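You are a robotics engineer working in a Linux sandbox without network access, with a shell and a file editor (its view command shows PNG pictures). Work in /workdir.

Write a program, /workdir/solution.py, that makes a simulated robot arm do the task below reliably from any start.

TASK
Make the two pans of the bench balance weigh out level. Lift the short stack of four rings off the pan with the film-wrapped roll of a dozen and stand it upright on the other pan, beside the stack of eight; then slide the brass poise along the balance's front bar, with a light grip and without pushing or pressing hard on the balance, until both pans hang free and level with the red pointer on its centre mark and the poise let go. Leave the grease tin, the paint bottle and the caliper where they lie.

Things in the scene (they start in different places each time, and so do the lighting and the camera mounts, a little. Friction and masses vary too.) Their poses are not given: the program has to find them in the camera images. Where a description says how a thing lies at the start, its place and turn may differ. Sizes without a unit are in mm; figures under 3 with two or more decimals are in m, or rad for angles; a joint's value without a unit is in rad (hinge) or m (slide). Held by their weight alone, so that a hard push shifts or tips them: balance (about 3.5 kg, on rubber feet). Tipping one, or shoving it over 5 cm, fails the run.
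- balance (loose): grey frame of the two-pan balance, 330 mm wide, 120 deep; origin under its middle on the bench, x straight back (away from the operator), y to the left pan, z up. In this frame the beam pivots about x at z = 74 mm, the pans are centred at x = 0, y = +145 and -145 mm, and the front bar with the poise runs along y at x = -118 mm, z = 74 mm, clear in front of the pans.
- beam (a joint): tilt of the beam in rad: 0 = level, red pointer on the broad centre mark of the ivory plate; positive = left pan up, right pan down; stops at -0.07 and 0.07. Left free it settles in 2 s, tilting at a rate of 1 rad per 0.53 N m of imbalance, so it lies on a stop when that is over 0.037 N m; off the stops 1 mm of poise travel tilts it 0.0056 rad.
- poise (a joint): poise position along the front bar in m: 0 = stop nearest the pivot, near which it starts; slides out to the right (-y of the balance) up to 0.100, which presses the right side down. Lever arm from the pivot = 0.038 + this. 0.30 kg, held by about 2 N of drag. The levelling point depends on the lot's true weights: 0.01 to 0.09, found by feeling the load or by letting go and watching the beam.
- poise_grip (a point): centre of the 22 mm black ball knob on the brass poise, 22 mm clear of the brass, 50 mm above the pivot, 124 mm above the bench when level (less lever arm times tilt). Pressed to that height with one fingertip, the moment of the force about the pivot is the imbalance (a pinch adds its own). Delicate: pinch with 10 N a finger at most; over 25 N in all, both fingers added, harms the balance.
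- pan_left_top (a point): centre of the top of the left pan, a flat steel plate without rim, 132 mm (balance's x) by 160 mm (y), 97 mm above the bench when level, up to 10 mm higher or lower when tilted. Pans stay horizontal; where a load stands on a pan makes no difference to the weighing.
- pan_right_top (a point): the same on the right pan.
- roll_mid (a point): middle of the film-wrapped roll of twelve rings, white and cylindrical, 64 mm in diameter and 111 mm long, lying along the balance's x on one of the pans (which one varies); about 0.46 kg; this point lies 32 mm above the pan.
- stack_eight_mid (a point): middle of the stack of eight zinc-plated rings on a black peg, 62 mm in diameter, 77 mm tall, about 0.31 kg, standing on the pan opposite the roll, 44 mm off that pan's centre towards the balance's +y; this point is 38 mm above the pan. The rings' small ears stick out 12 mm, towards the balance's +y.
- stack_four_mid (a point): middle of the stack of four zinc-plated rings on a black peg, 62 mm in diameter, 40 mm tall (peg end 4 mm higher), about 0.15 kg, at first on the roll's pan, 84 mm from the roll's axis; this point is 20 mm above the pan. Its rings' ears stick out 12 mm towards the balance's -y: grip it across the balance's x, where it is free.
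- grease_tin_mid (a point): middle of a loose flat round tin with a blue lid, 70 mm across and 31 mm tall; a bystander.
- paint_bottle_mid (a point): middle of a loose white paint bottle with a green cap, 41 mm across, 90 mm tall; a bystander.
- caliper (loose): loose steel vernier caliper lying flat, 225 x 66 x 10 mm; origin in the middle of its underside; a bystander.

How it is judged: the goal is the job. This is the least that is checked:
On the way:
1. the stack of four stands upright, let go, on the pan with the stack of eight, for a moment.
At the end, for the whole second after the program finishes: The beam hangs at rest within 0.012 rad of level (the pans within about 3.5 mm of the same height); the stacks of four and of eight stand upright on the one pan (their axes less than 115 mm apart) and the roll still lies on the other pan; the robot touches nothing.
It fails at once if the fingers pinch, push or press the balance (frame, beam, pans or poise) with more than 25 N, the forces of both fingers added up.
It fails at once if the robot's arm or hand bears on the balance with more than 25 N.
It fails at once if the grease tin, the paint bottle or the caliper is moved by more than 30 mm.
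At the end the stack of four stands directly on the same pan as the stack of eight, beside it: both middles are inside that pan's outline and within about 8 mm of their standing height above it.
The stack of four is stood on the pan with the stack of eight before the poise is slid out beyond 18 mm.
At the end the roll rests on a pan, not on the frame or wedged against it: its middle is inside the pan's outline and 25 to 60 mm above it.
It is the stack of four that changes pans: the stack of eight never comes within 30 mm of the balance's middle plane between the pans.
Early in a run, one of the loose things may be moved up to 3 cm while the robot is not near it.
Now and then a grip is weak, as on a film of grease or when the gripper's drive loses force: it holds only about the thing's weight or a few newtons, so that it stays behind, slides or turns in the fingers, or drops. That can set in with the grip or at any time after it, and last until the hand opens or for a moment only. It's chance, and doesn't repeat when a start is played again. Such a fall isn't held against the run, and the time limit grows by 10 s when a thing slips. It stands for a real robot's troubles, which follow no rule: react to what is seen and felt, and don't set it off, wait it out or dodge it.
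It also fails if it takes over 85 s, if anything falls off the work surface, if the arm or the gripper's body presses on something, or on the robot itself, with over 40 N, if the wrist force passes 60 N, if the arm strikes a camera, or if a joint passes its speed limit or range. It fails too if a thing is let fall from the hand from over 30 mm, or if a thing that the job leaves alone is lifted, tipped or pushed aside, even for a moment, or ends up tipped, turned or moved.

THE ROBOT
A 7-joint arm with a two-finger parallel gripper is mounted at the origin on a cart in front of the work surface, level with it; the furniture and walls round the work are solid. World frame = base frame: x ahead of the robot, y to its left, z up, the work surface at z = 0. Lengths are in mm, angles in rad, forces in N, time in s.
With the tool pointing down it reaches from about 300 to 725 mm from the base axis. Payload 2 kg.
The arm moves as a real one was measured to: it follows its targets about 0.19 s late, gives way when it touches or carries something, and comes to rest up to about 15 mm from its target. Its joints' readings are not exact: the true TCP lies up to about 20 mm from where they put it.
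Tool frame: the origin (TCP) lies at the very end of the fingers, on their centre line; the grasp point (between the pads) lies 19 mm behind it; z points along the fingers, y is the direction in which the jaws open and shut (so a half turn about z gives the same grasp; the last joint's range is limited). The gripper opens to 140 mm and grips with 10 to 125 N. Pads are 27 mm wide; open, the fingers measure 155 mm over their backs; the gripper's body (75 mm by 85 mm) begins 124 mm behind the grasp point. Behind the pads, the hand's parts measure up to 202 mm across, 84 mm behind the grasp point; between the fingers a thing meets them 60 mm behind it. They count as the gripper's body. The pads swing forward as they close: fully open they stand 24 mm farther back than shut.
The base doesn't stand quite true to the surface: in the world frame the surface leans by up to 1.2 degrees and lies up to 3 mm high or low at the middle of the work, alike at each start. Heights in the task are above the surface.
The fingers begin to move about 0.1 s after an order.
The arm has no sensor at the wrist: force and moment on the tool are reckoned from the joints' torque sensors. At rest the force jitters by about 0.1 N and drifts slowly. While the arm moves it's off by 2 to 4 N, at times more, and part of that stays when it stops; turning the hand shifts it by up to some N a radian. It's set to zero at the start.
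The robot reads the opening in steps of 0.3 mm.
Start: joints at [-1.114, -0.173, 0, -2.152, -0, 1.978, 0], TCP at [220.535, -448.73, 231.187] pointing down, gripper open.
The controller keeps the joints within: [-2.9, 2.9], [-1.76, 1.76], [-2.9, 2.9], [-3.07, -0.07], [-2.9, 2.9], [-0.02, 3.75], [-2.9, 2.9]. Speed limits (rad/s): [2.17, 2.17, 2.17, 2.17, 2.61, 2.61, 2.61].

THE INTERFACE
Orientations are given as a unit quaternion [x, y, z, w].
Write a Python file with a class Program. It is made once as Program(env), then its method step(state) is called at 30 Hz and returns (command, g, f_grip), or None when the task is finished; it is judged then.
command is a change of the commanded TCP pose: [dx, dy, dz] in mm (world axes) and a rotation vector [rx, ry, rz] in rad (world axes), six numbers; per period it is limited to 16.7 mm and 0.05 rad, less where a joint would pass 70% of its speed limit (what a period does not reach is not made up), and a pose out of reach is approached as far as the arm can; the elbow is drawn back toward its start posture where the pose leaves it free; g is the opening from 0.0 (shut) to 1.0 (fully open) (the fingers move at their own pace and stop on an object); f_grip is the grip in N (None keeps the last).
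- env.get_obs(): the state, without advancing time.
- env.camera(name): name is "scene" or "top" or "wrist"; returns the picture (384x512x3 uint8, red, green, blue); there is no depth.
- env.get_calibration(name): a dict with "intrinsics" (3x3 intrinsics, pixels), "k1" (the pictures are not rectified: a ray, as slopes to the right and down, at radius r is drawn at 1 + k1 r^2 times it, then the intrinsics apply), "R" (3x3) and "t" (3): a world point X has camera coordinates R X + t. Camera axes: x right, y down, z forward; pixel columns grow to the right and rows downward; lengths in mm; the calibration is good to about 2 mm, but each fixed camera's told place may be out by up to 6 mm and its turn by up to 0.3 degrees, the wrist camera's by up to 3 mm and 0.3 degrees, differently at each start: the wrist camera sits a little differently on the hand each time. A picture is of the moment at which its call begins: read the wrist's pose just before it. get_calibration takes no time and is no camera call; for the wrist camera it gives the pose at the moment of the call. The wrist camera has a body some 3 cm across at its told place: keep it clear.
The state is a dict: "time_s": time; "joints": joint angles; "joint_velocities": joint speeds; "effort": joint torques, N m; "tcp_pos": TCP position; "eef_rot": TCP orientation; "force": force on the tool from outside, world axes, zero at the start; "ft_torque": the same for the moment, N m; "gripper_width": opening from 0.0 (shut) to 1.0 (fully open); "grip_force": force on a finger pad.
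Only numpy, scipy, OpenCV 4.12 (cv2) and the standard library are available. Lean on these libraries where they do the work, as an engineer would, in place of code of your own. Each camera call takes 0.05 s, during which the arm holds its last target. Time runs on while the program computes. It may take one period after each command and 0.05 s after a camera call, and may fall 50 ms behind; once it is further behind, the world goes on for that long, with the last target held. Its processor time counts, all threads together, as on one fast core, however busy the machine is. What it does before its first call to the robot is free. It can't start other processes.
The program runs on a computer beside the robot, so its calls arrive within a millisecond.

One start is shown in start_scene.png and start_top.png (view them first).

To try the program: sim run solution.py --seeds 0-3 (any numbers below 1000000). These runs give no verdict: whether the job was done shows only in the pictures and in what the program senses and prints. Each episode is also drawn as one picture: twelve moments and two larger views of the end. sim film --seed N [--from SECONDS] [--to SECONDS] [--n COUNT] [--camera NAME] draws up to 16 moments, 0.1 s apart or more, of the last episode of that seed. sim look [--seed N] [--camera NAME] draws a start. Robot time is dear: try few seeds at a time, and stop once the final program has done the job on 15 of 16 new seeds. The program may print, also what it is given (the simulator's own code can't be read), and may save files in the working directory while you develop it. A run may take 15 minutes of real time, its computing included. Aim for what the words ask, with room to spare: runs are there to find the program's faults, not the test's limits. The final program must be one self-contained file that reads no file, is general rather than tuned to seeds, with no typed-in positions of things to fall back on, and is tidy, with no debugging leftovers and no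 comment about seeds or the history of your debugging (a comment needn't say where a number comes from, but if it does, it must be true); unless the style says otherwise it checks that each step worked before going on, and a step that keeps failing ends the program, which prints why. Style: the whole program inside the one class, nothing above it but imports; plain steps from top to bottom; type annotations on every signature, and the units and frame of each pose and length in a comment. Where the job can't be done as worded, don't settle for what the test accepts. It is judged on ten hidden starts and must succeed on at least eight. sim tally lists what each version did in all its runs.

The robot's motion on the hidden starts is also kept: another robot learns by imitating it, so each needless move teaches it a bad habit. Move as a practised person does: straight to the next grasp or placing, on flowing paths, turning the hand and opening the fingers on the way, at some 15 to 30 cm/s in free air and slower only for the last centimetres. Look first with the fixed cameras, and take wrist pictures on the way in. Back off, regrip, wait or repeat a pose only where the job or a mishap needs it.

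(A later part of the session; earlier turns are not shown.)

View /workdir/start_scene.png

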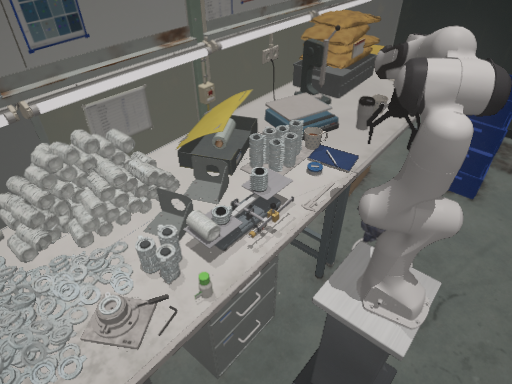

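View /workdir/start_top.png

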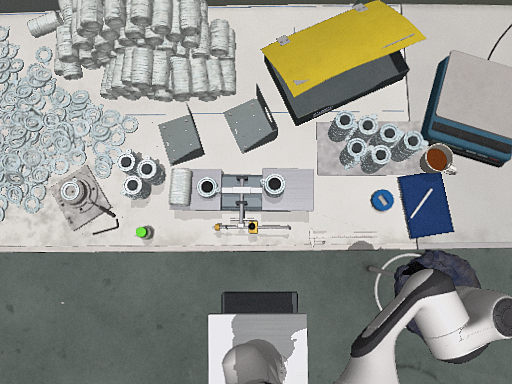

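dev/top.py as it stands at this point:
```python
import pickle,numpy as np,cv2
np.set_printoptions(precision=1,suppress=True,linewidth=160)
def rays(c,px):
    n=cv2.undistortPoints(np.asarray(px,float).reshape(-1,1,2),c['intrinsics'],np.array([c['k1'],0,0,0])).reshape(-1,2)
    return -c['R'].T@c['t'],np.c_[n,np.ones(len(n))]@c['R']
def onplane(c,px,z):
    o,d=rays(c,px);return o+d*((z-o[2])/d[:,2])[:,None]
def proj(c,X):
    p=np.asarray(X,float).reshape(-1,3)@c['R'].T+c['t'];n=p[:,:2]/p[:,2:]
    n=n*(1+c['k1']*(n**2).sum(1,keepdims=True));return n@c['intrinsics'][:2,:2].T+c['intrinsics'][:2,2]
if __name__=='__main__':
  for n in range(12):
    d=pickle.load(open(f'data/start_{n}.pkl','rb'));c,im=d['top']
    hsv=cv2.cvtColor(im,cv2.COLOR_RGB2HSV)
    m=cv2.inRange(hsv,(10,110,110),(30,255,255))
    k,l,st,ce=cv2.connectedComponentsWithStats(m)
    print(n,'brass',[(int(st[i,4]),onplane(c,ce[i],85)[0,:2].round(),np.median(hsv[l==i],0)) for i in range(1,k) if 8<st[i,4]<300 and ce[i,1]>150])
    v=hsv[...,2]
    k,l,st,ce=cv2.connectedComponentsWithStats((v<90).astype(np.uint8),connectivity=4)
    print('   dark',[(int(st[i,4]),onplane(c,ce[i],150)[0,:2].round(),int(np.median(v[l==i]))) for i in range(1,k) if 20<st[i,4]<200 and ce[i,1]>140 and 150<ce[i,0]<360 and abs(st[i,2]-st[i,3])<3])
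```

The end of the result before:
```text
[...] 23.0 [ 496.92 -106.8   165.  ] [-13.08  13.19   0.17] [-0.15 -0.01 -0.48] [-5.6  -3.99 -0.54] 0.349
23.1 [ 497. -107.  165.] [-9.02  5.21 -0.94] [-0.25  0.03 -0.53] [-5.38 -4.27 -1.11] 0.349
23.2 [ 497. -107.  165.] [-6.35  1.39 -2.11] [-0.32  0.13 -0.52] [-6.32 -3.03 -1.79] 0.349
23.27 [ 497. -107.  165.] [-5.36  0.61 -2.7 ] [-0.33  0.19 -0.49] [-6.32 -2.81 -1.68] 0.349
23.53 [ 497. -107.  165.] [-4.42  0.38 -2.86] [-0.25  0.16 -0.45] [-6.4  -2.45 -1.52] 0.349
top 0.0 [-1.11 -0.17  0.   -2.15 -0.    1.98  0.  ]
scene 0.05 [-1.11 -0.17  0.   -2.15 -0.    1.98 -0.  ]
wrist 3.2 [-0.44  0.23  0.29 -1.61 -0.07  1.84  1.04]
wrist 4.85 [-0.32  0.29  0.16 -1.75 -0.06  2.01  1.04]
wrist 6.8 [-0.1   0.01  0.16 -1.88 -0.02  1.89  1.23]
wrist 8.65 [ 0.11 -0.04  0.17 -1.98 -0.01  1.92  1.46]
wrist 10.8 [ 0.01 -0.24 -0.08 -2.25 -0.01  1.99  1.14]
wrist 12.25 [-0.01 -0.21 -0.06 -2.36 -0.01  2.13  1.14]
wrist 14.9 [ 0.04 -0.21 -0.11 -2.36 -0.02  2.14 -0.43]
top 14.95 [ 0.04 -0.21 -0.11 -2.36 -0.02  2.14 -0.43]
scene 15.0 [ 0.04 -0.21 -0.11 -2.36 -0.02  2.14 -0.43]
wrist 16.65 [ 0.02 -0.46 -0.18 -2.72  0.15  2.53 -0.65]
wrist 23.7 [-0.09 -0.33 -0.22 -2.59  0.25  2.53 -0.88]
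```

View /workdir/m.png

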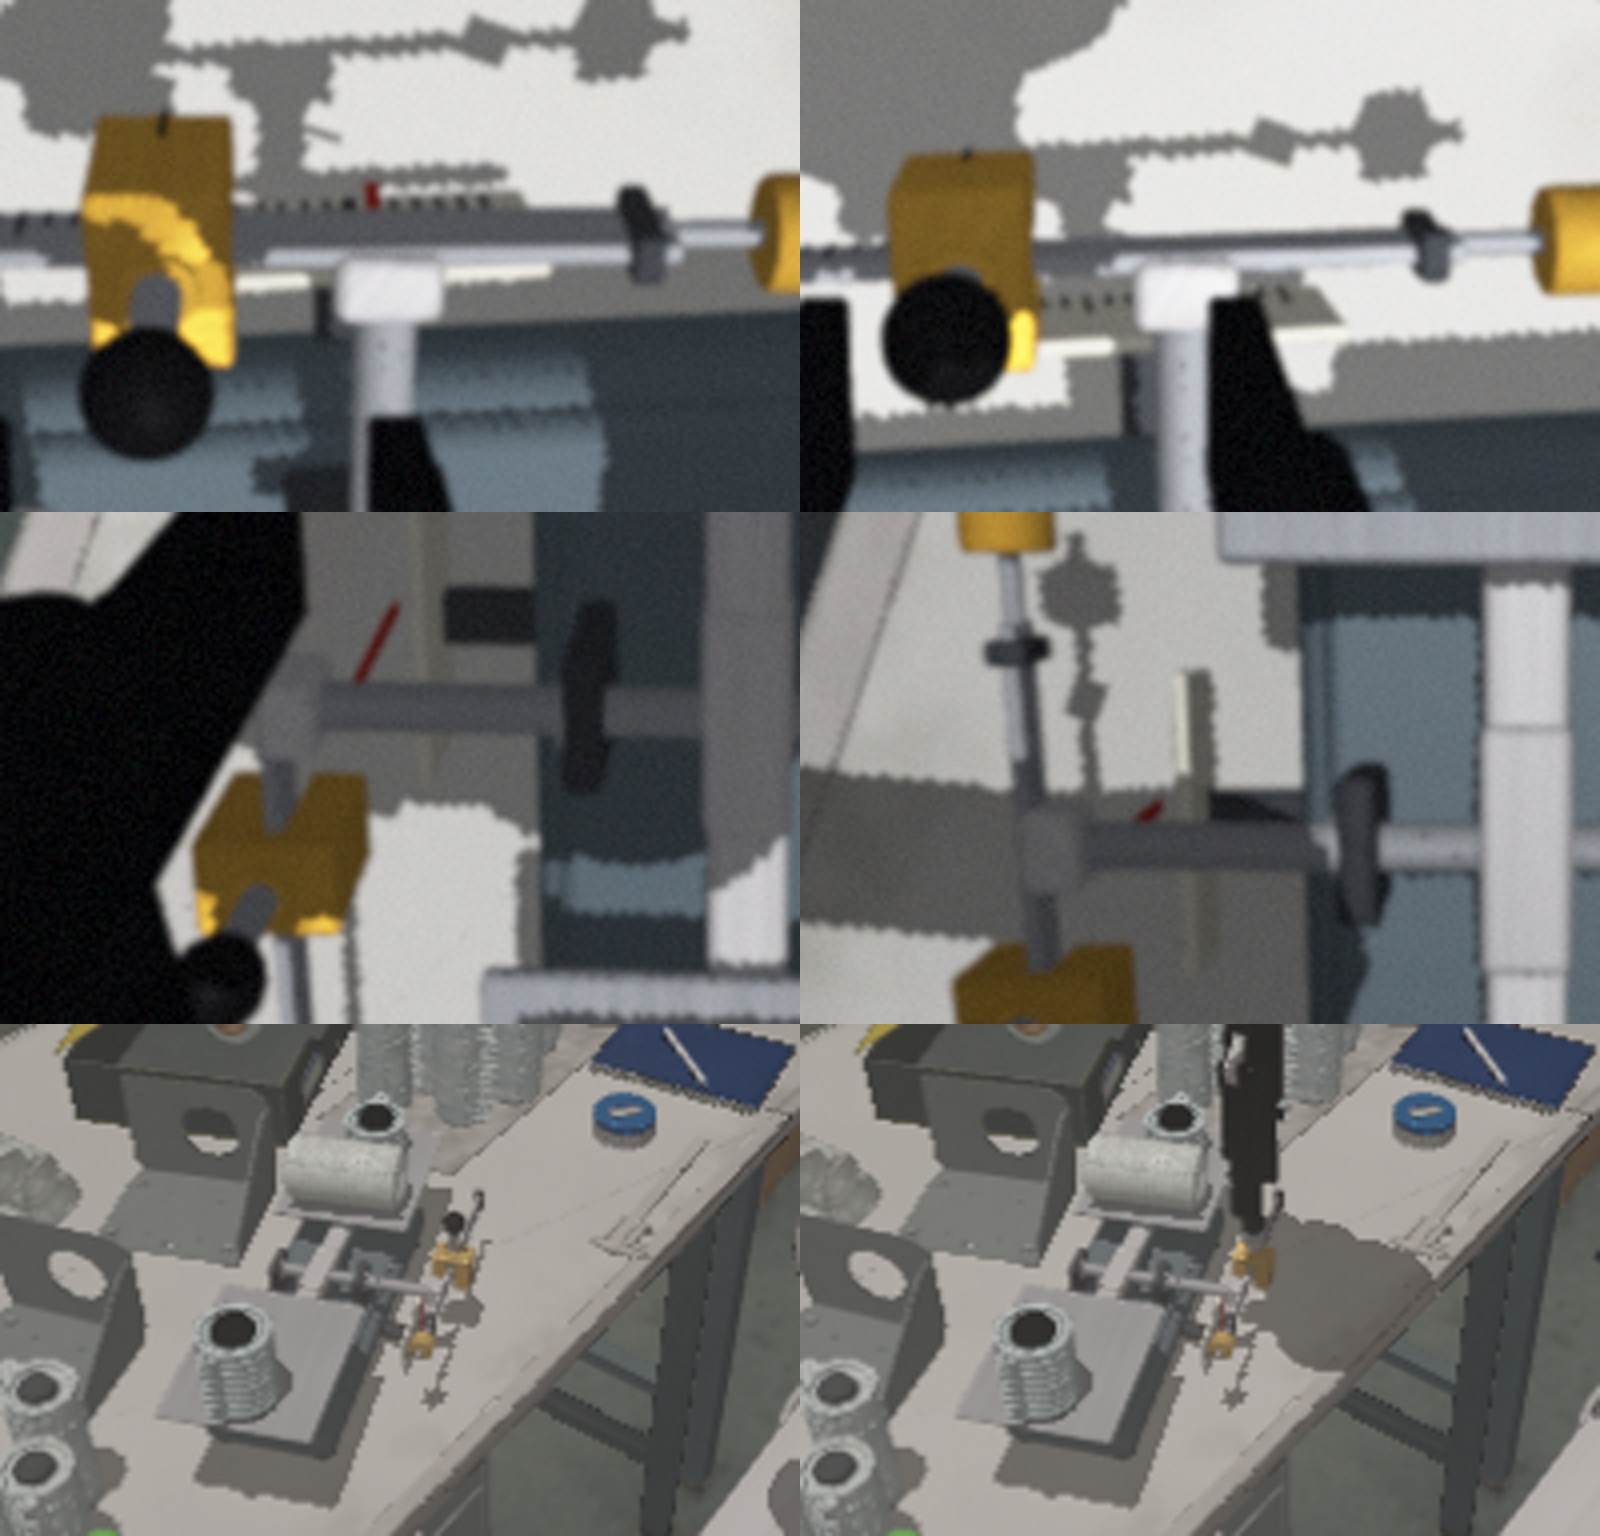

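```bash
cd /workdir; cat > dev/disc.py <<'E'
import pickle,numpy as np,cv2,sys
sys.path.insert(0,'dev')
from top import *
from scipy.optimize import least_squares
from scipy.ndimage import gaussian_filter1d
def sample(c,im,X):
    px=proj(c,X.reshape(-1,3)).reshape(*X.shape[:-1],2).astype(np.float32)
    return cv2.remap(im.astype(np.float32),px,None,cv2.INTER_LINEAR,borderValue=np.nan)
def disc(c,im,guess,rad,reach,ball=False):
    v=im.max(2)
    eye=-c['R'].T@c['t'];guess=np.array(guess,float)
    n=(eye-guess)/np.linalg.norm(eye-guess) if ball else np.array([0,0,1.])
    a=np.cross(n,[1,0,0]);a/=np.linalg.norm(a);ax=np.array([a,np.cross(n,a)])
    step=rad/10;k=int(reach/step)+15
    g=np.stack(np.meshgrid(*[np.arange(-k,k+1)*step]*2),-1)
    P=np.log(np.nan_to_num(sample(c,v,guess+g@ax),nan=0)+15)
    r=np.hypot(*np.mgrid[-15:16,-15:16])
    T=(r>10).astype(np.float32);M=(r<14).astype(np.float32)
    S=np.nan_to_num(cv2.matchTemplate(P,T,cv2.TM_CCOEFF_NORMED,mask=M),posinf=0,neginf=0)
    _,sc,_,loc=cv2.minMaxLoc(S)
    ce=guess+g[loc[1]+15,loc[0]+15]@ax
    ang=np.linspace(0,2*np.pi,48,endpoint=False);u=np.c_[np.cos(ang),np.sin(ang)]
    rr=np.linspace(.7,1.3,61)*rad
    pr=sample(c,v,ce+(u[:,None]*rr[None,:,None])@ax)
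    d=gaussian_filter1d(np.nan_to_num(pr),2.5,axis=1,order=1)
    i=d.argmax(1);pts=u*rr[i][:,None]
    f=least_squares(lambda p:np.linalg.norm(pts-p[:2],axis=1)-p[2],[0,0,rad],loss='cauchy',f_scale=rad*.02)
    return ce+f.x[:2]@ax,f.x[2],sc,np.mean(abs(f.fun)<.04*rad),eye
def tri(obs):
    A=0;b=0
    for p,e in obs:
        d=(p-e)/np.linalg.norm(p-e);Q=np.eye(3)-np.outer(d,d);A=A+Q;b=b+Q@e
    return np.linalg.solve(A,b)
if __name__=='__main__':
  np.set_printoptions(precision=2)
  log,pics=pickle.load(open('data/p1.pkl','rb'))
  w=[(p[2],p[3]) for p in pics if p[0]=='wrist'];t=pics[0][2:];s=pics[1][2:]
  for name,g,rad,ball,idx in (('four',[624,-114,131],17.5,0,[0,1,2]),('eight',[486,230,188],17.5,0,[3]),('knob',[467,-33,121],11,1,[0,2,4,5,6,7,8])):
    o=[];print(name)
    for cam in [t,s]+[w[i] for i in idx]:
        r=disc(*cam,g,rad,25,ball);print(r[0],np.array(r[1:4]),r[4]);o.append((r[0],r[4]))
    print('fixed',tri(o[:2]))
    if len(o)>3:print('wrist',tri(o[2:]))
E
python3 dev/disc.py
```

```text
four
[ 624.77 -113.78  131.  ] [18.53  0.92  0.65] [ 324.46   22.6  1404.58]
[ 609.75 -109.14  131.  ] [19.35  0.81  0.4 ] [-129.68  750.76  924.46]
[ 632.51 -135.41  131.  ] [18.77  0.93  1.  ] [596.24 -36.34 480.03]
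[ 632.24 -131.41  131.  ] [19.19  0.85  0.98] [599.87 -36.99 385.6 ]
[ 636.3  -138.17  131.  ] [19.73  0.84  0.56] [539.85 105.76 479.67]
fixed [ 623.06 -117.46  121.42]
wrist [ 631.66 -129.6   142.91]
eight
[485.52 230.53 188.  ] [17.86  0.92  0.73] [ 324.46   22.6  1404.58]
[465.38 239.05 188.  ] [18.74  0.87  0.4 ] [-129.68  750.76  924.46]
[496.72 220.31 188.  ] [18.05  0.93  1.  ] [495.59 230.32 460.17]
fixed [483.54 230.02 171.56]
knob
[467.71 -32.27 121.05] [10.87  0.84  0.33] [ 324.46   22.6  1404.58]
[458.29 -34.63 116.13] [10.04  0.8   0.44] [-129.68  750.76  924.46]
[473.36 -50.39 118.55] [10.83  0.89  0.94] [596.24 -36.34 480.03]
[476.19 -49.74 125.61] [10.75  0.87  0.98] [539.85 105.76 479.67]
[475.61 -48.49 125.36] [10.72  0.88  0.9 ] [447.85  46.97 443.11]
[475.08 -45.79 125.51] [11.03  0.89  0.71] [443.22  46.48 388.91]
[477.74 -40.49 123.55] [10.8   0.89  0.94] [387.1  -56.27 389.14]
[476.74 -37.72 126.13] [10.85  0.87  0.96] [322.4  -84.52 348.3 ]
[475.3  -37.5  122.97] [11.01  0.82  0.94] [ 347.08 -156.02  345.45]
fixed [464.62 -35.21 113.17]
wrist [474.75 -44.05 131.41]
```

```bash
cd /workdir; cat > dev/top2.py <<'E'
import sys;sys.path.insert(0,'dev')
from disc import *
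import itertools,time
from scipy.ndimage import maximum_filter
for n in range(12):
    d=pickle.load(open(f'data/start_{n}.pkl','rb'));c,im=d['top']
    t0=time.time()
    g=np.stack(np.meshgrid(np.arange(300,780,1.8),np.arange(-450,450,1.8),[160.]),-1)[:,:,0]
    P=np.log(np.nan_to_num(sample(c,im.max(2),g))+15)
    r=np.hypot(*np.mgrid[-15:16,-15:16])
    S=np.nan_to_num(cv2.matchTemplate(P,(r>10).astype(np.float32),cv2.TM_CCOEFF_NORMED,mask=(r<14).astype(np.float32)),posinf=0,neginf=0)
    pk=np.argwhere((S==maximum_filter(S,15))&(S>.7))
    px=proj(c,g[pk[:,0]+15,pk[:,1]+15])
    hsv=cv2.cvtColor(im,cv2.COLOR_RGB2HSV)
    m=cv2.inRange(hsv,(13,100,90),(32,255,255))
    k,l,st,ce=cv2.connectedComponentsWithStats(m)
    br=onplane(c,ce[1:][(st[1:,4]>8)&(st[1:,4]<150)],78)[:,:2]
    best=[]
    for i,j in itertools.permutations(range(len(px)),2):
        for side in (1,-1):
            f=onplane(c,px[i],131)[0,:2];e=onplane(c,px[j],188)[0,:2]
            yf,ye=145*side-42,-145*side+44
            u=(f-e)/(yf-ye);sc=np.linalg.norm(u);u/=sc;ax=np.array([[u[1],-u[0]],u])
            o=(f+e)/2-u*(yf+ye)/2
            err=abs(sc-1)*abs(yf-ye)+sum(np.linalg.norm(br-o-np.array(q)@ax,axis=1).min() for q in ([-118,-40],[-118,75]))
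            best.append((err,side,o,ax,f,e))
    best.sort(key=lambda b:b[0]);err,side,o,ax,f,e=best[0]
    kn=disc(c,im,np.r_[o+np.array([-118,-40])@ax,124+3*side],11,15,True)
    cw=br[np.linalg.norm(br-o-np.array([-118,75])@ax,axis=1).argmin()]
    print(n,len(px),round(err),round(best[1][0]),side,o,round(np.degrees(np.arctan2(ax[0,1],ax[0,0])),1),'f',ax@(f-o),'e',ax@(e-o),'k',ax@(kn[0][:2]-o),round(kn[2],2),'cw',ax@(cw-o),round(time.time()-t0,3))
E
python3 dev/top2.py
```

```text
0 11 16 205 -1 [555.8  58.1] 22.2 f [   0.  -184.7] e [  0.  186.7] k [-115.3  -50.4] 0.83 cw [-116.6   68.7] 0.108
1 11 11 116 -1 [547.2 -13.3] -3.1 f [  -0.  -185.9] e [ -0.  187.9] k [-114.7  -48.4] 0.81 cw [-114.3   72.1] 0.101
2 11 5 193 -1 [575.5  -5.7] 21.5 f [   0.  -185.9] e [  0.  187.9] k [-116.2  -43.7] 0.87 cw [-115.2   74.4] 0.101
3 10 7 193 -1 [589.2  -7. ] 13.0 f [   0. -186.] e [  0. 188.] k [-117.9  -41.6] 0.83 cw [-115.5   75.7] 0.094
4 11 13 193 -1 [547.1  -4.2] 15.5 f [  -0.  -183.3] e [ -0.  185.3] k [-120.4  -46.7] 0.85 cw [-118.9   73.7] 0.097
5 10 14 193 1 [569.6  30.9] 16.2 f [ -0.  101.8] e [ -0.  -99.8] k [-112.7  -41.3] 0.82 cw [-115.1   70.1] 0.096
6 10 19 188 1 [550.3 -60.8] -4.0 f [ -0.  103.6] e [  -0.  -101.6] k [-121.3  -41.1] 0.89 cw [-124.9   67.7] 0.089
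7 10 13 199 -1 [570.4  49.8] 14.9 f [   0.  -185.5] e [  0.  187.5] k [-120.2  -44.5] 0.86 cw [-115.7   75.5] 0.087
8 10 10 191 1 [516.6 -24.8] 9.9 f [ -0.  103.3] e [  -0.  -101.3] k [-113.4  -39.2] 0.84 cw [-114.5   72.9] 0.072
9 10 17 207 1 [ 524.1 -105.7] -1.3 f [  0.  103.7] e [   0.  -101.7] k [-116.7  -30.8] 0.83 cw [-108.7   80.1] 0.07
10 10 14 188 -1 [541.6 -10.3] 15.0 f [  -0. -182.] e [ -0. 184.] k [-119.9  -45.4] 0.86 cw [-118.1   74.2] 0.074
11 10 32 161 1 [ 518.6 -121.1] 1.7 f [ -0.  104.4] e [  -0.  -102.4] k [-115.5  -50.2] 0.85 cw [-124.6   62.1] 0.078
```

```bash
cd /workdir; cat > dev/v0.py <<'E'
import itertools, pickle, os
from collections import deque
import cv2, numpy as np
from scipy.ndimage import gaussian_filter1d, maximum_filter
from scipy.optimize import least_squares
from scipy.spatial.transform import Rotation
UP=np.array([0,0,1.])
class Program:
    def __init__(self, env):
        self.env=env; self.state=env.get_obs()
        self.ref=self.pose(); self.target=self.ref.copy(); self.vel=np.zeros(4); self.trim=np.zeros(4)
        self.free=np.eye(4); self.sent=deque([(self.state['time_s'],self.ref.copy())],maxlen=20)
        self.opening=140.; self.grip=30.; self.dt=1/30
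        self.script=self.run(); self.log=[]; self.pics=[]; self.tag=''
    def pose(self):
        x=Rotation.from_quat(self.state['eef_rot']).apply([1,0,0])
        return np.r_[self.state['tcp_pos'],np.arctan2(x[1],x[0])]
    def step(self,state):
        self.dt=float(np.clip(state['time_s']-self.state['time_s'],1/30,0.1)); self.state=state
        try: next(self.script)
        except StopIteration:
            n=len([f for f in os.listdir('/workdir/data') if f.startswith('run')])
            pickle.dump((self.log,self.pics),open(f'/workdir/data/run{n}.pkl','wb')); print('saved',n); return None
        t,p=zip(*self.sent); p=np.array(p); now=state['time_s']
        due=np.array([np.interp(now-0.22,t,c) for c in p.T])
        fast=np.abs((p[-1]-p[max(-len(p),-10)])*[1,1,1,200]).max()*3
        self.trim+=self.free@(due-self.pose()-self.trim)*4*self.dt/(1+(fast/50)**2)
        d=self.ref+self.trim-self.target
        d/=max(1,np.linalg.norm(d[:3])/14,abs(d[3])/0.048)
        self.target=self.target+d; self.sent.append((self.env.get_obs()['time_s'],self.target))
        self.log.append((state,self.ref.copy(),self.trim.copy(),self.opening,self.tag))
        return np.r_[d[:3],0,0,d[3]],self.opening/140,self.grip
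    def move(self,goal,yaw,speed=250,leave=0.,until=None):
        scale=np.array([1,1,1,190.]); goal=np.r_[goal,yaw]
        while True:
            gap=(goal-self.ref)*scale; dist=np.linalg.norm(gap)
            if until and until(): self.vel[:]=0; return True
            if dist<=leave: return False
            if not leave and dist<=max(0.3,np.linalg.norm(self.vel)*self.dt):
                self.ref=goal; self.vel[:]=0; yield; return False
            dv=gap/dist*min(speed,np.sqrt(2*400*dist),dist/0.1+5)-self.vel
            self.vel+=dv/max(1,np.linalg.norm(dv)/(900*self.dt))
            self.ref=self.ref+self.vel*self.dt/scale
            yield
    def wait(self,T):
        end=self.state['time_s']+T
        while self.state['time_s']<end: yield
    def jaws(self,to,speed):
        while self.opening!=to:
            self.opening=to if abs(to-self.opening)<speed*self.dt else self.opening+np.sign(to-self.opening)*speed*self.dt
            yield
    def look(self,name):
        s=self.env.get_obs(); c=self.env.get_calibration(name); im=self.env.camera(name)
        self.pics.append((name,s,c,im,self.tag))
        return dict(c,image=im,eye=-c['R'].T@c['t'])
    def project(self,c,X):
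        p=X@c['R'].T+c['t'];n=p[...,:2]/p[...,2:]
        n=n*(1+c['k1']*(n**2).sum(-1,keepdims=True));return n@c['intrinsics'][:2,:2].T+c['intrinsics'][:2,2]
    def sample(self,c,im,X):
        return cv2.remap(im,self.project(c,X).astype(np.float32),None,cv2.INTER_LINEAR)
    def at_height(self,c,X,z):
        d=X-c['eye']; return c['eye']+d*(z-c['eye'][2])/d[...,2:]
    def discs(self,c,g):
        P=np.log(self.sample(c,c['image'].max(2).astype(np.float32),g)+15)
        r=np.hypot(*np.mgrid[-15:16,-15:16])
        S=np.nan_to_num(cv2.matchTemplate(P,(r>10).astype(np.float32),cv2.TM_CCOEFF_NORMED,mask=(r<14).astype(np.float32)),posinf=0,neginf=0)
        pk=np.argwhere((S==maximum_filter(S,15))&(S>.65))
        return [g[i+15,j+15] for i,j in sorted(pk,key=lambda k:-S[k[0],k[1]])]
    def find(self,c,guess,rad,reach,ball=False):
        n=(c['eye']-guess)/np.linalg.norm(c['eye']-guess) if ball else UP
        a=np.cross(n,[1,0,0]);a/=np.linalg.norm(a);ax=np.array([a,np.cross(n,a)])
        step=rad/10;k=int(reach/step)+15
        g=guess+np.stack(np.meshgrid(*[np.arange(-k,k+1)*step]*2),-1)@ax
        ang=np.linspace(0,2*np.pi,48,endpoint=False);u=np.c_[np.cos(ang),np.sin(ang)]
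        rr=np.linspace(.7,1.3,61)*rad
        for ce in self.discs(c,g)[:2]:
            pr=self.sample(c,c['image'].max(2).astype(np.float32),ce+(u[:,None]*rr[None,:,None])@ax)
            pts=u*rr[gaussian_filter1d(pr,2.5,axis=1,order=1).argmax(1)][:,None]
            f=least_squares(lambda p:np.linalg.norm(pts-p[:2],axis=1)-p[2],[0,0,rad],loss='cauchy',f_scale=rad*.02)
            q=np.mean(abs(f.fun)<.05*rad); ce=ce+f.x[:2]@ax
            px=np.linalg.norm(ce-c['eye'])/c['intrinsics'][0,0]
            out=c['eye']+(ce-c['eye'])*rad/(f.x[2]+0.3*px)
            print(self.tag,round(self.state['time_s'],2),'guess',guess.round(1),'found',out.round(1),round(q,2))
            if q>0.5: return out
        print('MISS',self.tag); return guess
    def brass(self,c,z):
        m=cv2.inRange(cv2.cvtColor(c['image'],cv2.COLOR_RGB2HSV),(13,100,60),(32,255,255))
        k,l,st,ce=cv2.connectedComponentsWithStats(m)
        px=ce[1:][st[1:,4]>8]
        n=cv2.undistortPoints(px[:,None],c['intrinsics'],np.array([c['k1'],0,0,0]))[:,0]
        return self.at_height(c,c['eye']+np.c_[n,np.ones(len(n))]@c['R'],z)
    def survey(self):
        c=self.look('top')
        g=np.stack(np.meshgrid(np.arange(300,780,1.8),np.arange(-450,450,1.8),[160.]),-1)[:,:,0]
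        pegs=self.discs(c,g); br=self.brass(c,78)[:,:2]; best=[]
        for (a,b),side in itertools.product(itertools.permutations(pegs,2),(1,-1)):
            f=self.at_height(c,a,131);e=self.at_height(c,b,188)
            yf,ye=145*side-42,-145*side+44
            u=(f-e)[:2]/(yf-ye);sc=np.linalg.norm(u);u/=sc;ax=np.array([[u[1],-u[0]],u])
            o=(f+e)[:2]/2-u*(yf+ye)/2
            m=np.array([[0,yf],[0,ye],[-118,-42],[-118,74]])
            seen=np.array([f[:2],e[:2]]+[br[np.linalg.norm(br-o-q@ax,axis=1).argmin()] for q in m[2:]])
            best.append((np.linalg.norm(seen-o-m@ax,axis=1).sum(),side,m,seen,f,e))
        err,side,m,seen,f,e=min(best,key=lambda b:b[0])
        a=(m-m.mean(0))@[1,1j];b=(seen-seen.mean(0))@[1,1j]
        yaw=np.angle(np.vdot(a,b)); print('survey',err,side,np.degrees(yaw))
        return side,yaw,f,e,np.r_[seen[2],124]
    def run(self):
        side,yaw,four,eight,knob=self.survey(); self.look('scene')
        left=np.array([-np.sin(yaw),np.cos(yaw),0]); across=yaw-np.pi/2
        self.tag='approach'; self.opening=98
        f0=four.copy()
        yield from self.move(four+UP*(70 if side<0 else 100),across,speed=280,leave=40)
        four=self.find(self.look('wrist'),four,18,50)
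        yield from self.move(four+UP*20,across,speed=200,leave=15)
        four=self.find(self.look('wrist'),four,18,20)
        self.tag='descend'
        yield from self.move(four-UP*34,across,speed=100)
        yield from self.wait(0.2)
        four=self.find(self.look('wrist'),four,18,10); self.look('scene')
        self.tag='close'; self.free=np.zeros((4,4)); self.opening=50
        yield from self.wait(0.7)
        held=self.find(self.look('wrist'),four,18,10)-self.pose()[:3]
        print('held',held,self.state['gripper_width']*140)
        self.tag='carry'; self.free=np.eye(4)
        shift=four-f0; eight=eight+shift; knob=knob+shift
        high=four[2]+(100 if side>0 else 75)+44-held[2]-20
        spot=eight-84*left
        yield from self.move(np.r_[four[:2],high],across,speed=200,leave=25)
        yield from self.move(np.r_[spot[:2],high],across,leave=15)
        e0=eight.copy(); c=self.look('wrist')
        eight=self.find(c,eight,18,35); 
        held=self.find(c,self.pose()[:3]+held,18,15)-self.pose()[:3]
        self.look('scene')
        spot=eight-84*left-37*UP-held
        self.tag='lower'
        yield from self.move(spot+UP*15,across,speed=140,leave=10)
        eight=self.find(self.look('wrist'),eight,18,15)
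        spot=eight-84*left-37*UP-held
        yield from self.move(spot+UP*6,across,speed=60,leave=2)
        self.free=np.diag([1.,1,0,1]); self.tag='touch'
        f=self.state['force'][2]
        hit=yield from self.move(spot-UP*(3 if side>0 else 25),across,speed=35,until=lambda:self.state['force'][2]-f>3.5)
        print('hit',hit,self.pose()[2]-spot[2])
        if hit: self.ref[2]=self.pose()[2]
        yield from self.wait(0.25)
        self.tag='release'; self.opening=90
        yield from self.wait(0.45)
        self.free=np.eye(4); knob=knob+eight-e0; self.grip=10; self.tag='toknob'
        yield from self.move(np.r_[self.ref[:2],knob[2]+85],across,speed=200,leave=30)
        self.opening=46
        yield from self.move(knob+UP*75,yaw,leave=25)
        c=self.look('wrist'); knob=self.find(c,knob,11,35,True)
        yield from self.move(knob+UP*25,yaw,speed=150,leave=15)
        c=self.look('wrist'); knob=self.find(c,knob,11,15,True)
        br=self.brass(c,knob[2]-58); cw=br[np.linalg.norm(br-knob-left*116,axis=1).argmin()]
        d=cw-knob; y2=np.arctan2(-d[0],d[1]); print('cw',d,np.degrees(y2))
        left=np.array([-np.sin(y2),np.cos(y2),0])
        home=knob-UP*13
        yield from self.move(home,yaw,speed=80)
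        yield from self.wait(0.3)
        self.tag='atknob'; self.find(self.look('wrist'),knob,11,8,True); self.look('scene')
        for s in (24,48,72):
            self.tag=f'pinch{s}'; self.free=np.diag([0.,0,0,0])
            yield from self.jaws(28,100); yield from self.jaws(18,25); yield from self.wait(0.3)
            self.find(self.look('wrist'),self.pose()[:3]+UP*13,11,8,True); self.look('scene')
            self.tag=f'slide{s}'; self.free=np.outer(np.r_[left,0],np.r_[left,0])+np.diag([0,0,1,0.])
            yield from self.move(home-left*(s+3.5)-UP*3,yaw,speed=60)
            yield from self.wait(0.6)
            self.find(self.look('wrist'),self.pose()[:3]+UP*13,11,8,True); self.look('scene')
            self.tag=f'watch{s}'; self.opening=40
            end=self.state['time_s']+2.6
            while self.state['time_s']<end:
                self.look('scene'); yield
                self.look('wrist'); yield
        self.free=np.eye(4)
        yield from self.move(self.ref[:3]+UP*50,yaw)
E
sim run dev/v0.py --seeds 0; sim run dev/v0.py --seeds 9
```

```text
seed 0: stopped at 26.40 s: the program stopped with an error, or used up its computing time (26.4 s)
  peaks (forces smoothed over 0.04 s; joint_speed as a share of its limit): {'wrist_N': 4.59, 'joint_speed': 0.52}
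  printed:
    Traceback (most recent call last):
      File "/workdir/dev/v0.py", line 20, in step
        try: next(self.script)
             ~~~~^^^^^^^^^^^^^
    StopIteration
    
    During handling of the above exception, another exception occurred:
    
    Traceback (most recent call last):
      File "/workdir/dev/v0.py", line 23, in step
        pickle.dump((self.log,self.pics),open(f'/workdir/data/run{n}.pkl','wb')); print('saved',n); return None
        ~~~~~~~~~~~^^^^^^^^^^^^^^^^^^^^^^^^^^^^^^^^^^^^^^^^^^^^^^^^^^^^^^^^^^^^^
    OSError: [Errno 27] File too large
    survey 13.303655050937536 -1 22.46462125080386
    approach 1.97 guess [ 625.5 -112.9  131. ] found [ 625.5 -129.8  149.2] 0.92
    approach 2.22 guess [ 625.5 -129.8  149.2] found [ 628.3 -127.4  149.8] 1.0
    descend 3.2 guess [ 628.3 -127.4  149.8] found [ 630.1 -124.1  145.1] 1.0
    close 3.93 guess [ 630.1 -124.1  145.1] found [ 628.7 -125.9  145.1] 1.0
    held [-0.4798446   4.67499993 30.39658273] 59.699999999999996
    MISS carry
    carry 5.75 guess [539.1 108.4 242.8] found [539.2 109.2 244.1] 1.0
    lower 6.28 guess [489.9 219.8 202.1] found [495.3 221.7 190.4] 1.0
    hit True -11.468049454854494
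    toknob 10.3 guess [474.7 -36.7 126.4] found [475.4 -36.5 131.7] 0.96
    toknob 10.62 guess [475.4 -36.5 131.7] found [474.9 -35.3 129.5] 0.92
    cw [-42.91575969 101.46528578 -58.        ] 22.92641922392801
    atknob 11.73 guess [474.9 -35.3 129.5] found [473.2 -31.3 131. ] 1.0
    MISS pinch24
    MISS slide24
    MISS pinch48
    MISS slide48
    MISS pinch72
    MISS slide72
seed 0 drawn, picture: /workdir/pics/film_14_0.png
1 run
seed 9: stopped at 25.90 s: the program stopped with an error, or used up its computing time (25.9 s)
  peaks (forces smoothed over 0.04 s; joint_speed as a share of its limit): {'wrist_N': 4.15, 'joint_speed': 0.41}
  printed:
    Traceback (most recent call last):
      File "/workdir/dev/v0.py", line 20, in step
        try: next(self.script)
             ~~~~^^^^^^^^^^^^^
    StopIteration
    
    During handling of the above exception, another exception occurred:
    
    Traceback (most recent call last):
      File "/workdir/dev/v0.py", line 23, in step
        pickle.dump((self.log,self.pics),open(f'/workdir/data/run{n}.pkl','wb')); print('saved',n); return None
        ~~~~~~~~~~~^^^^^^^^^^^^^^^^^^^^^^^^^^^^^^^^^^^^^^^^^^^^^^^^^^^^^^^^^^^^^
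    OSError: [Errno 27] File too large
    survey 28.846369569838075 1 4.4038178956792775
    approach 1.97 guess [515.5 -16.7 131. ] found [516.3 -32.6 142.8] 1.0
    approach 2.42 guess [516.3 -32.6 142.8] found [518.9 -28.5 145.7] 1.0
    descend 3.43 guess [518.9 -28.5 145.7] found [519.2 -24.1 142.7] 1.0
    close 4.13 guess [519.2 -24.1 142.7] found [519.2 -24.1 142.6] 1.0
    held [ 1.60740324  3.80001786 31.23977043] 59.999999999999986
    carry 6.08 guess [ 525.5 -230.8  199.7] found [ 520.7 -240.8  199.7] 0.69
    carry 6.08 guess [ 530.4 -264.5  263.7] found [ 529.7 -263.8  264.2] 1.0
    lower 6.78 guess [ 520.7 -240.8  199.7] found [ 520.3 -240.4  195.5] 1.0
    hit True 11.001118585329266
    toknob 9.87 guess [ 403.  -195.8  131.5] found [ 402.7 -191.7  132.5] 0.96
    toknob 10.22 guess [ 402.7 -191.7  132.5] found [ 403.3 -190.8  132.2] 0.98
    cw [-11.68286401 110.31733993 -58.        ] 6.045224418943297
    atknob 11.27 guess [ 403.3 -190.8  132.2] found [ 404.5 -187.1  132.6] 0.9
    MISS pinch24
    MISS slide24
    MISS pinch48
    MISS slide48
    MISS pinch72
    MISS slide72
seed 9 drawn, picture: /workdir/pics/film_15_9.png
1 run
```

View /workdir/pics/film_14_0.png

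```bash
cd /workdir; ls -la data | tail -4; sim film --seed 9 --from 6 --to 18 --n 12 --camera wrist
```

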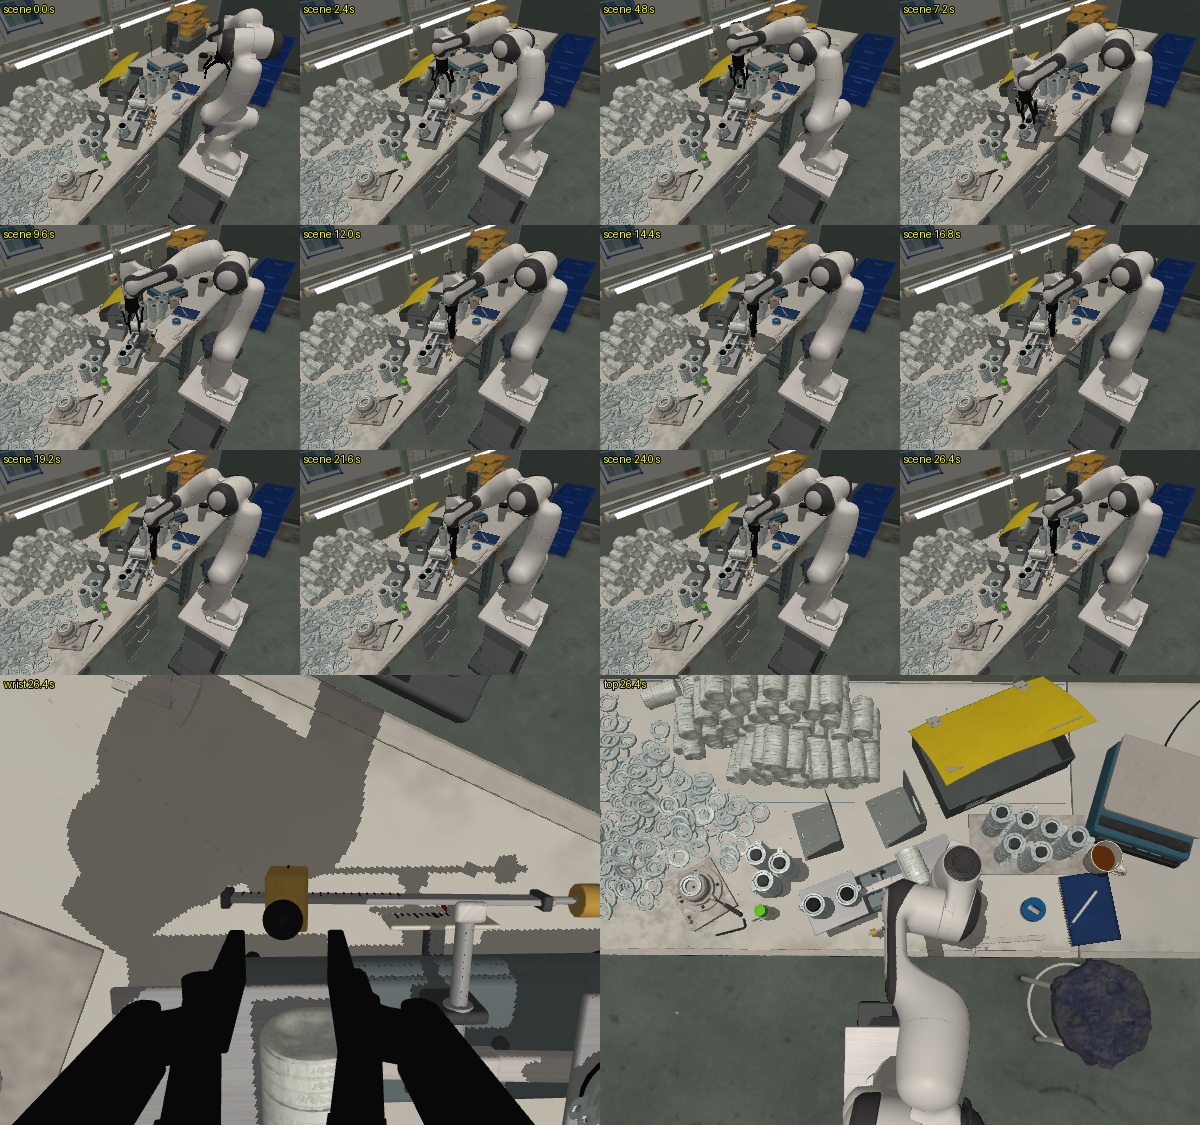

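```text
-rw-r--r-- 1 agent agent  1771305 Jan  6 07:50 start_6.pkl
-rw-r--r-- 1 agent agent  1771305 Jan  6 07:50 start_7.pkl
-rw-r--r-- 1 agent agent  1771305 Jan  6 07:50 start_8.pkl
-rw-r--r-- 1 agent agent  1771305 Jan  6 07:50 start_9.pkl
picture: /workdir/pics/part_0_9.png
```

View /workdir/pics/part_0_9.png

```bash
cd /workdir; ls -la data/run*; rm data/run*; python3 - <<'E'
s=open('dev/v0.py').read()
s=s.replace("""            n=len([f for f in os.listdir('/workdir/data') if f.startswith('run')])
            pickle.dump((self.log,self.pics),open(f'/workdir/data/run{n}.pkl','wb')); print('saved',n); return None""",
"""            import tempfile
            d=tempfile.mkdtemp(prefix='run',dir='/workdir/data'); os.chmod(d,0o755)
            pickle.dump(self.log,open(d+'/log.pkl','wb'))
            for i,p in enumerate(self.pics): pickle.dump(p,open(f'{d}/{i:03}.pkl','wb'))
            print('saved',d); return None""")
open('dev/v0.py','w').write(s)
E
sim run dev/v0.py --seeds 1-2 | grep -v MISS
```

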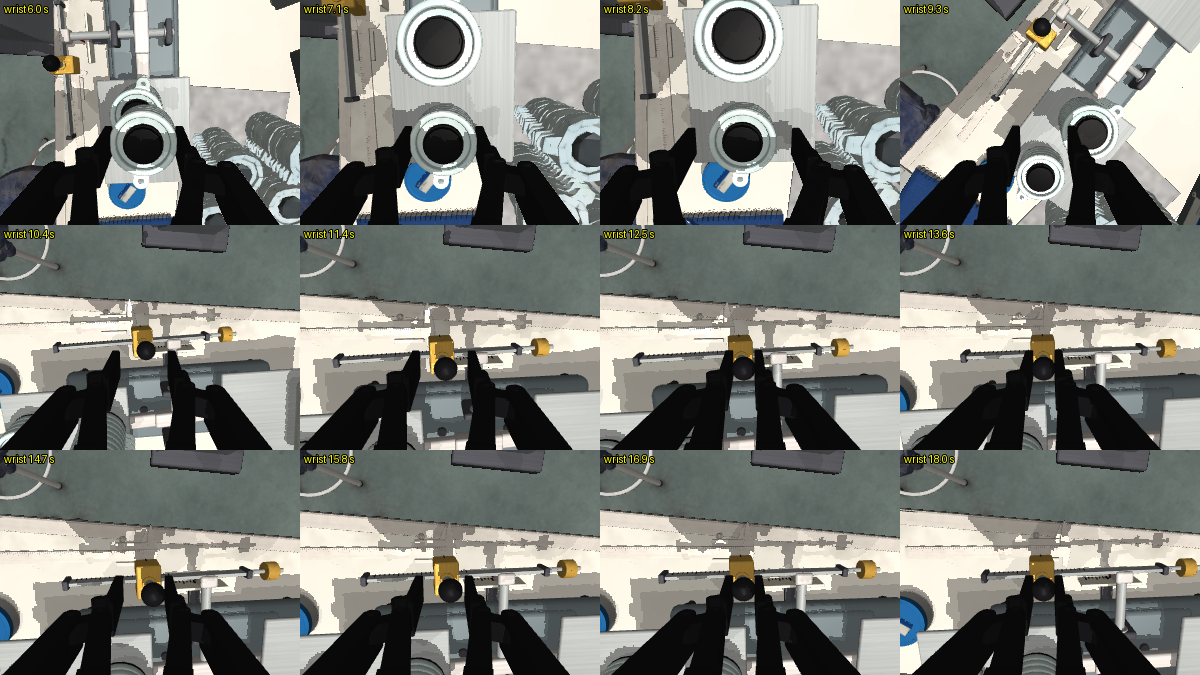

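```text
-rw-r--r-- 1 agent agent 67108864 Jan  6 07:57 data/run0.pkl
-rw-r--r-- 1 agent agent 67108864 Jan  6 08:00 data/run1.pkl
seed 1: ran (27.52 s, 0.05 s of it while the program computed)
  peaks (forces smoothed over 0.04 s; joint_speed as a share of its limit): {'wrist_N': 5.63, 'joint_speed': 0.52}
  printed:
    survey 10.67082108112829 -1 12.593693304892696
    approach 1.83 guess [ 631.  -188.2  131. ] found [ 634.9 -210.9  152.7] 0.83
    approach 2.08 guess [ 634.9 -210.9  152.7] found [ 638.1 -209.1  153.2] 0.96
    descend 3.07 guess [ 638.1 -209.1  153.2] found [ 640.5 -207.   147.2] 1.0
    close 3.77 guess [ 640.5 -207.   147.2] found [ 635.5 -209.4  147.4] 1.0
    held [-2.06813206  3.31829543 26.86792417] 59.39999999999999
    carry 5.58 guess [587.3  35.8 243.9] found [587.5  36.  244. ] 1.0
    lower 6.12 guess [556.3 157.4 204.2] found [562.  157.8 191.3] 0.98
    hit True -11.283419278189584
    toknob 10.13 guess [496.3 -87.8 127.3] found [498.  -90.  132.3] 0.83
    toknob 10.45 guess [498.  -90.  132.3] found [497.6 -89.1 133.5] 0.98
    cw [-21.71272083 106.29854542 -58.        ] 11.544524488506495
    atknob 11.5 guess [497.6 -89.1 133.5] found [497.  -85.4 132.7] 0.92
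    saved /workdir/data/run_u9wcp92
seed 2: ran (27.2 s)
  peaks (forces smoothed over 0.04 s; joint_speed as a share of its limit): {'wrist_N': 4.78, 'joint_speed': 0.5}
  printed:
    survey 8.946564488131386 -1 -3.0139656013079374
    approach 1.57 guess [ 537.3 -198.9  131. ] found [ 535.4 -217.1  147. ] 0.96
    approach 1.82 guess [ 535.4 -217.1  147. ] found [ 538.  -215.2  147. ] 0.96
    descend 2.87 guess [ 538.  -215.2  147. ] found [ 539.8 -211.3  143.7] 0.96
    close 3.57 guess [ 539.8 -211.3  143.7] found [ 539.6 -211.5  143.6] 0.98
    held [ 1.38874279  4.67339831 31.53583826] 59.999999999999986
    carry 5.38 guess [558.7  38.3 238.9] found [558.5  39.1 239.5] 1.0
    lower 5.92 guess [559.8 162.1 200.7] found [564.1 160.5 190.7] 0.9
    hit True -12.36297285266214
    toknob 9.97 guess [435.6 -64.9 126.7] found [439.2 -64.3 123.7] 1.0
    toknob 10.32 guess [439.2 -64.3 123.7] found [439.  -61.8 126.3] 1.0
    cw [  6.4785652 112.6560947 -58.       ] -3.2913093696172275
    atknob 11.4 guess [439.  -61.8 126.3] found [437.3 -57.8 129.9] 0.9
    saved /workdir/data/runc56vod7z
seed 1 drawn, picture: /workdir/pics/film_17_1.png
seed 2 drawn, picture: /workdir/pics/film_17_2.png
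2 run
```

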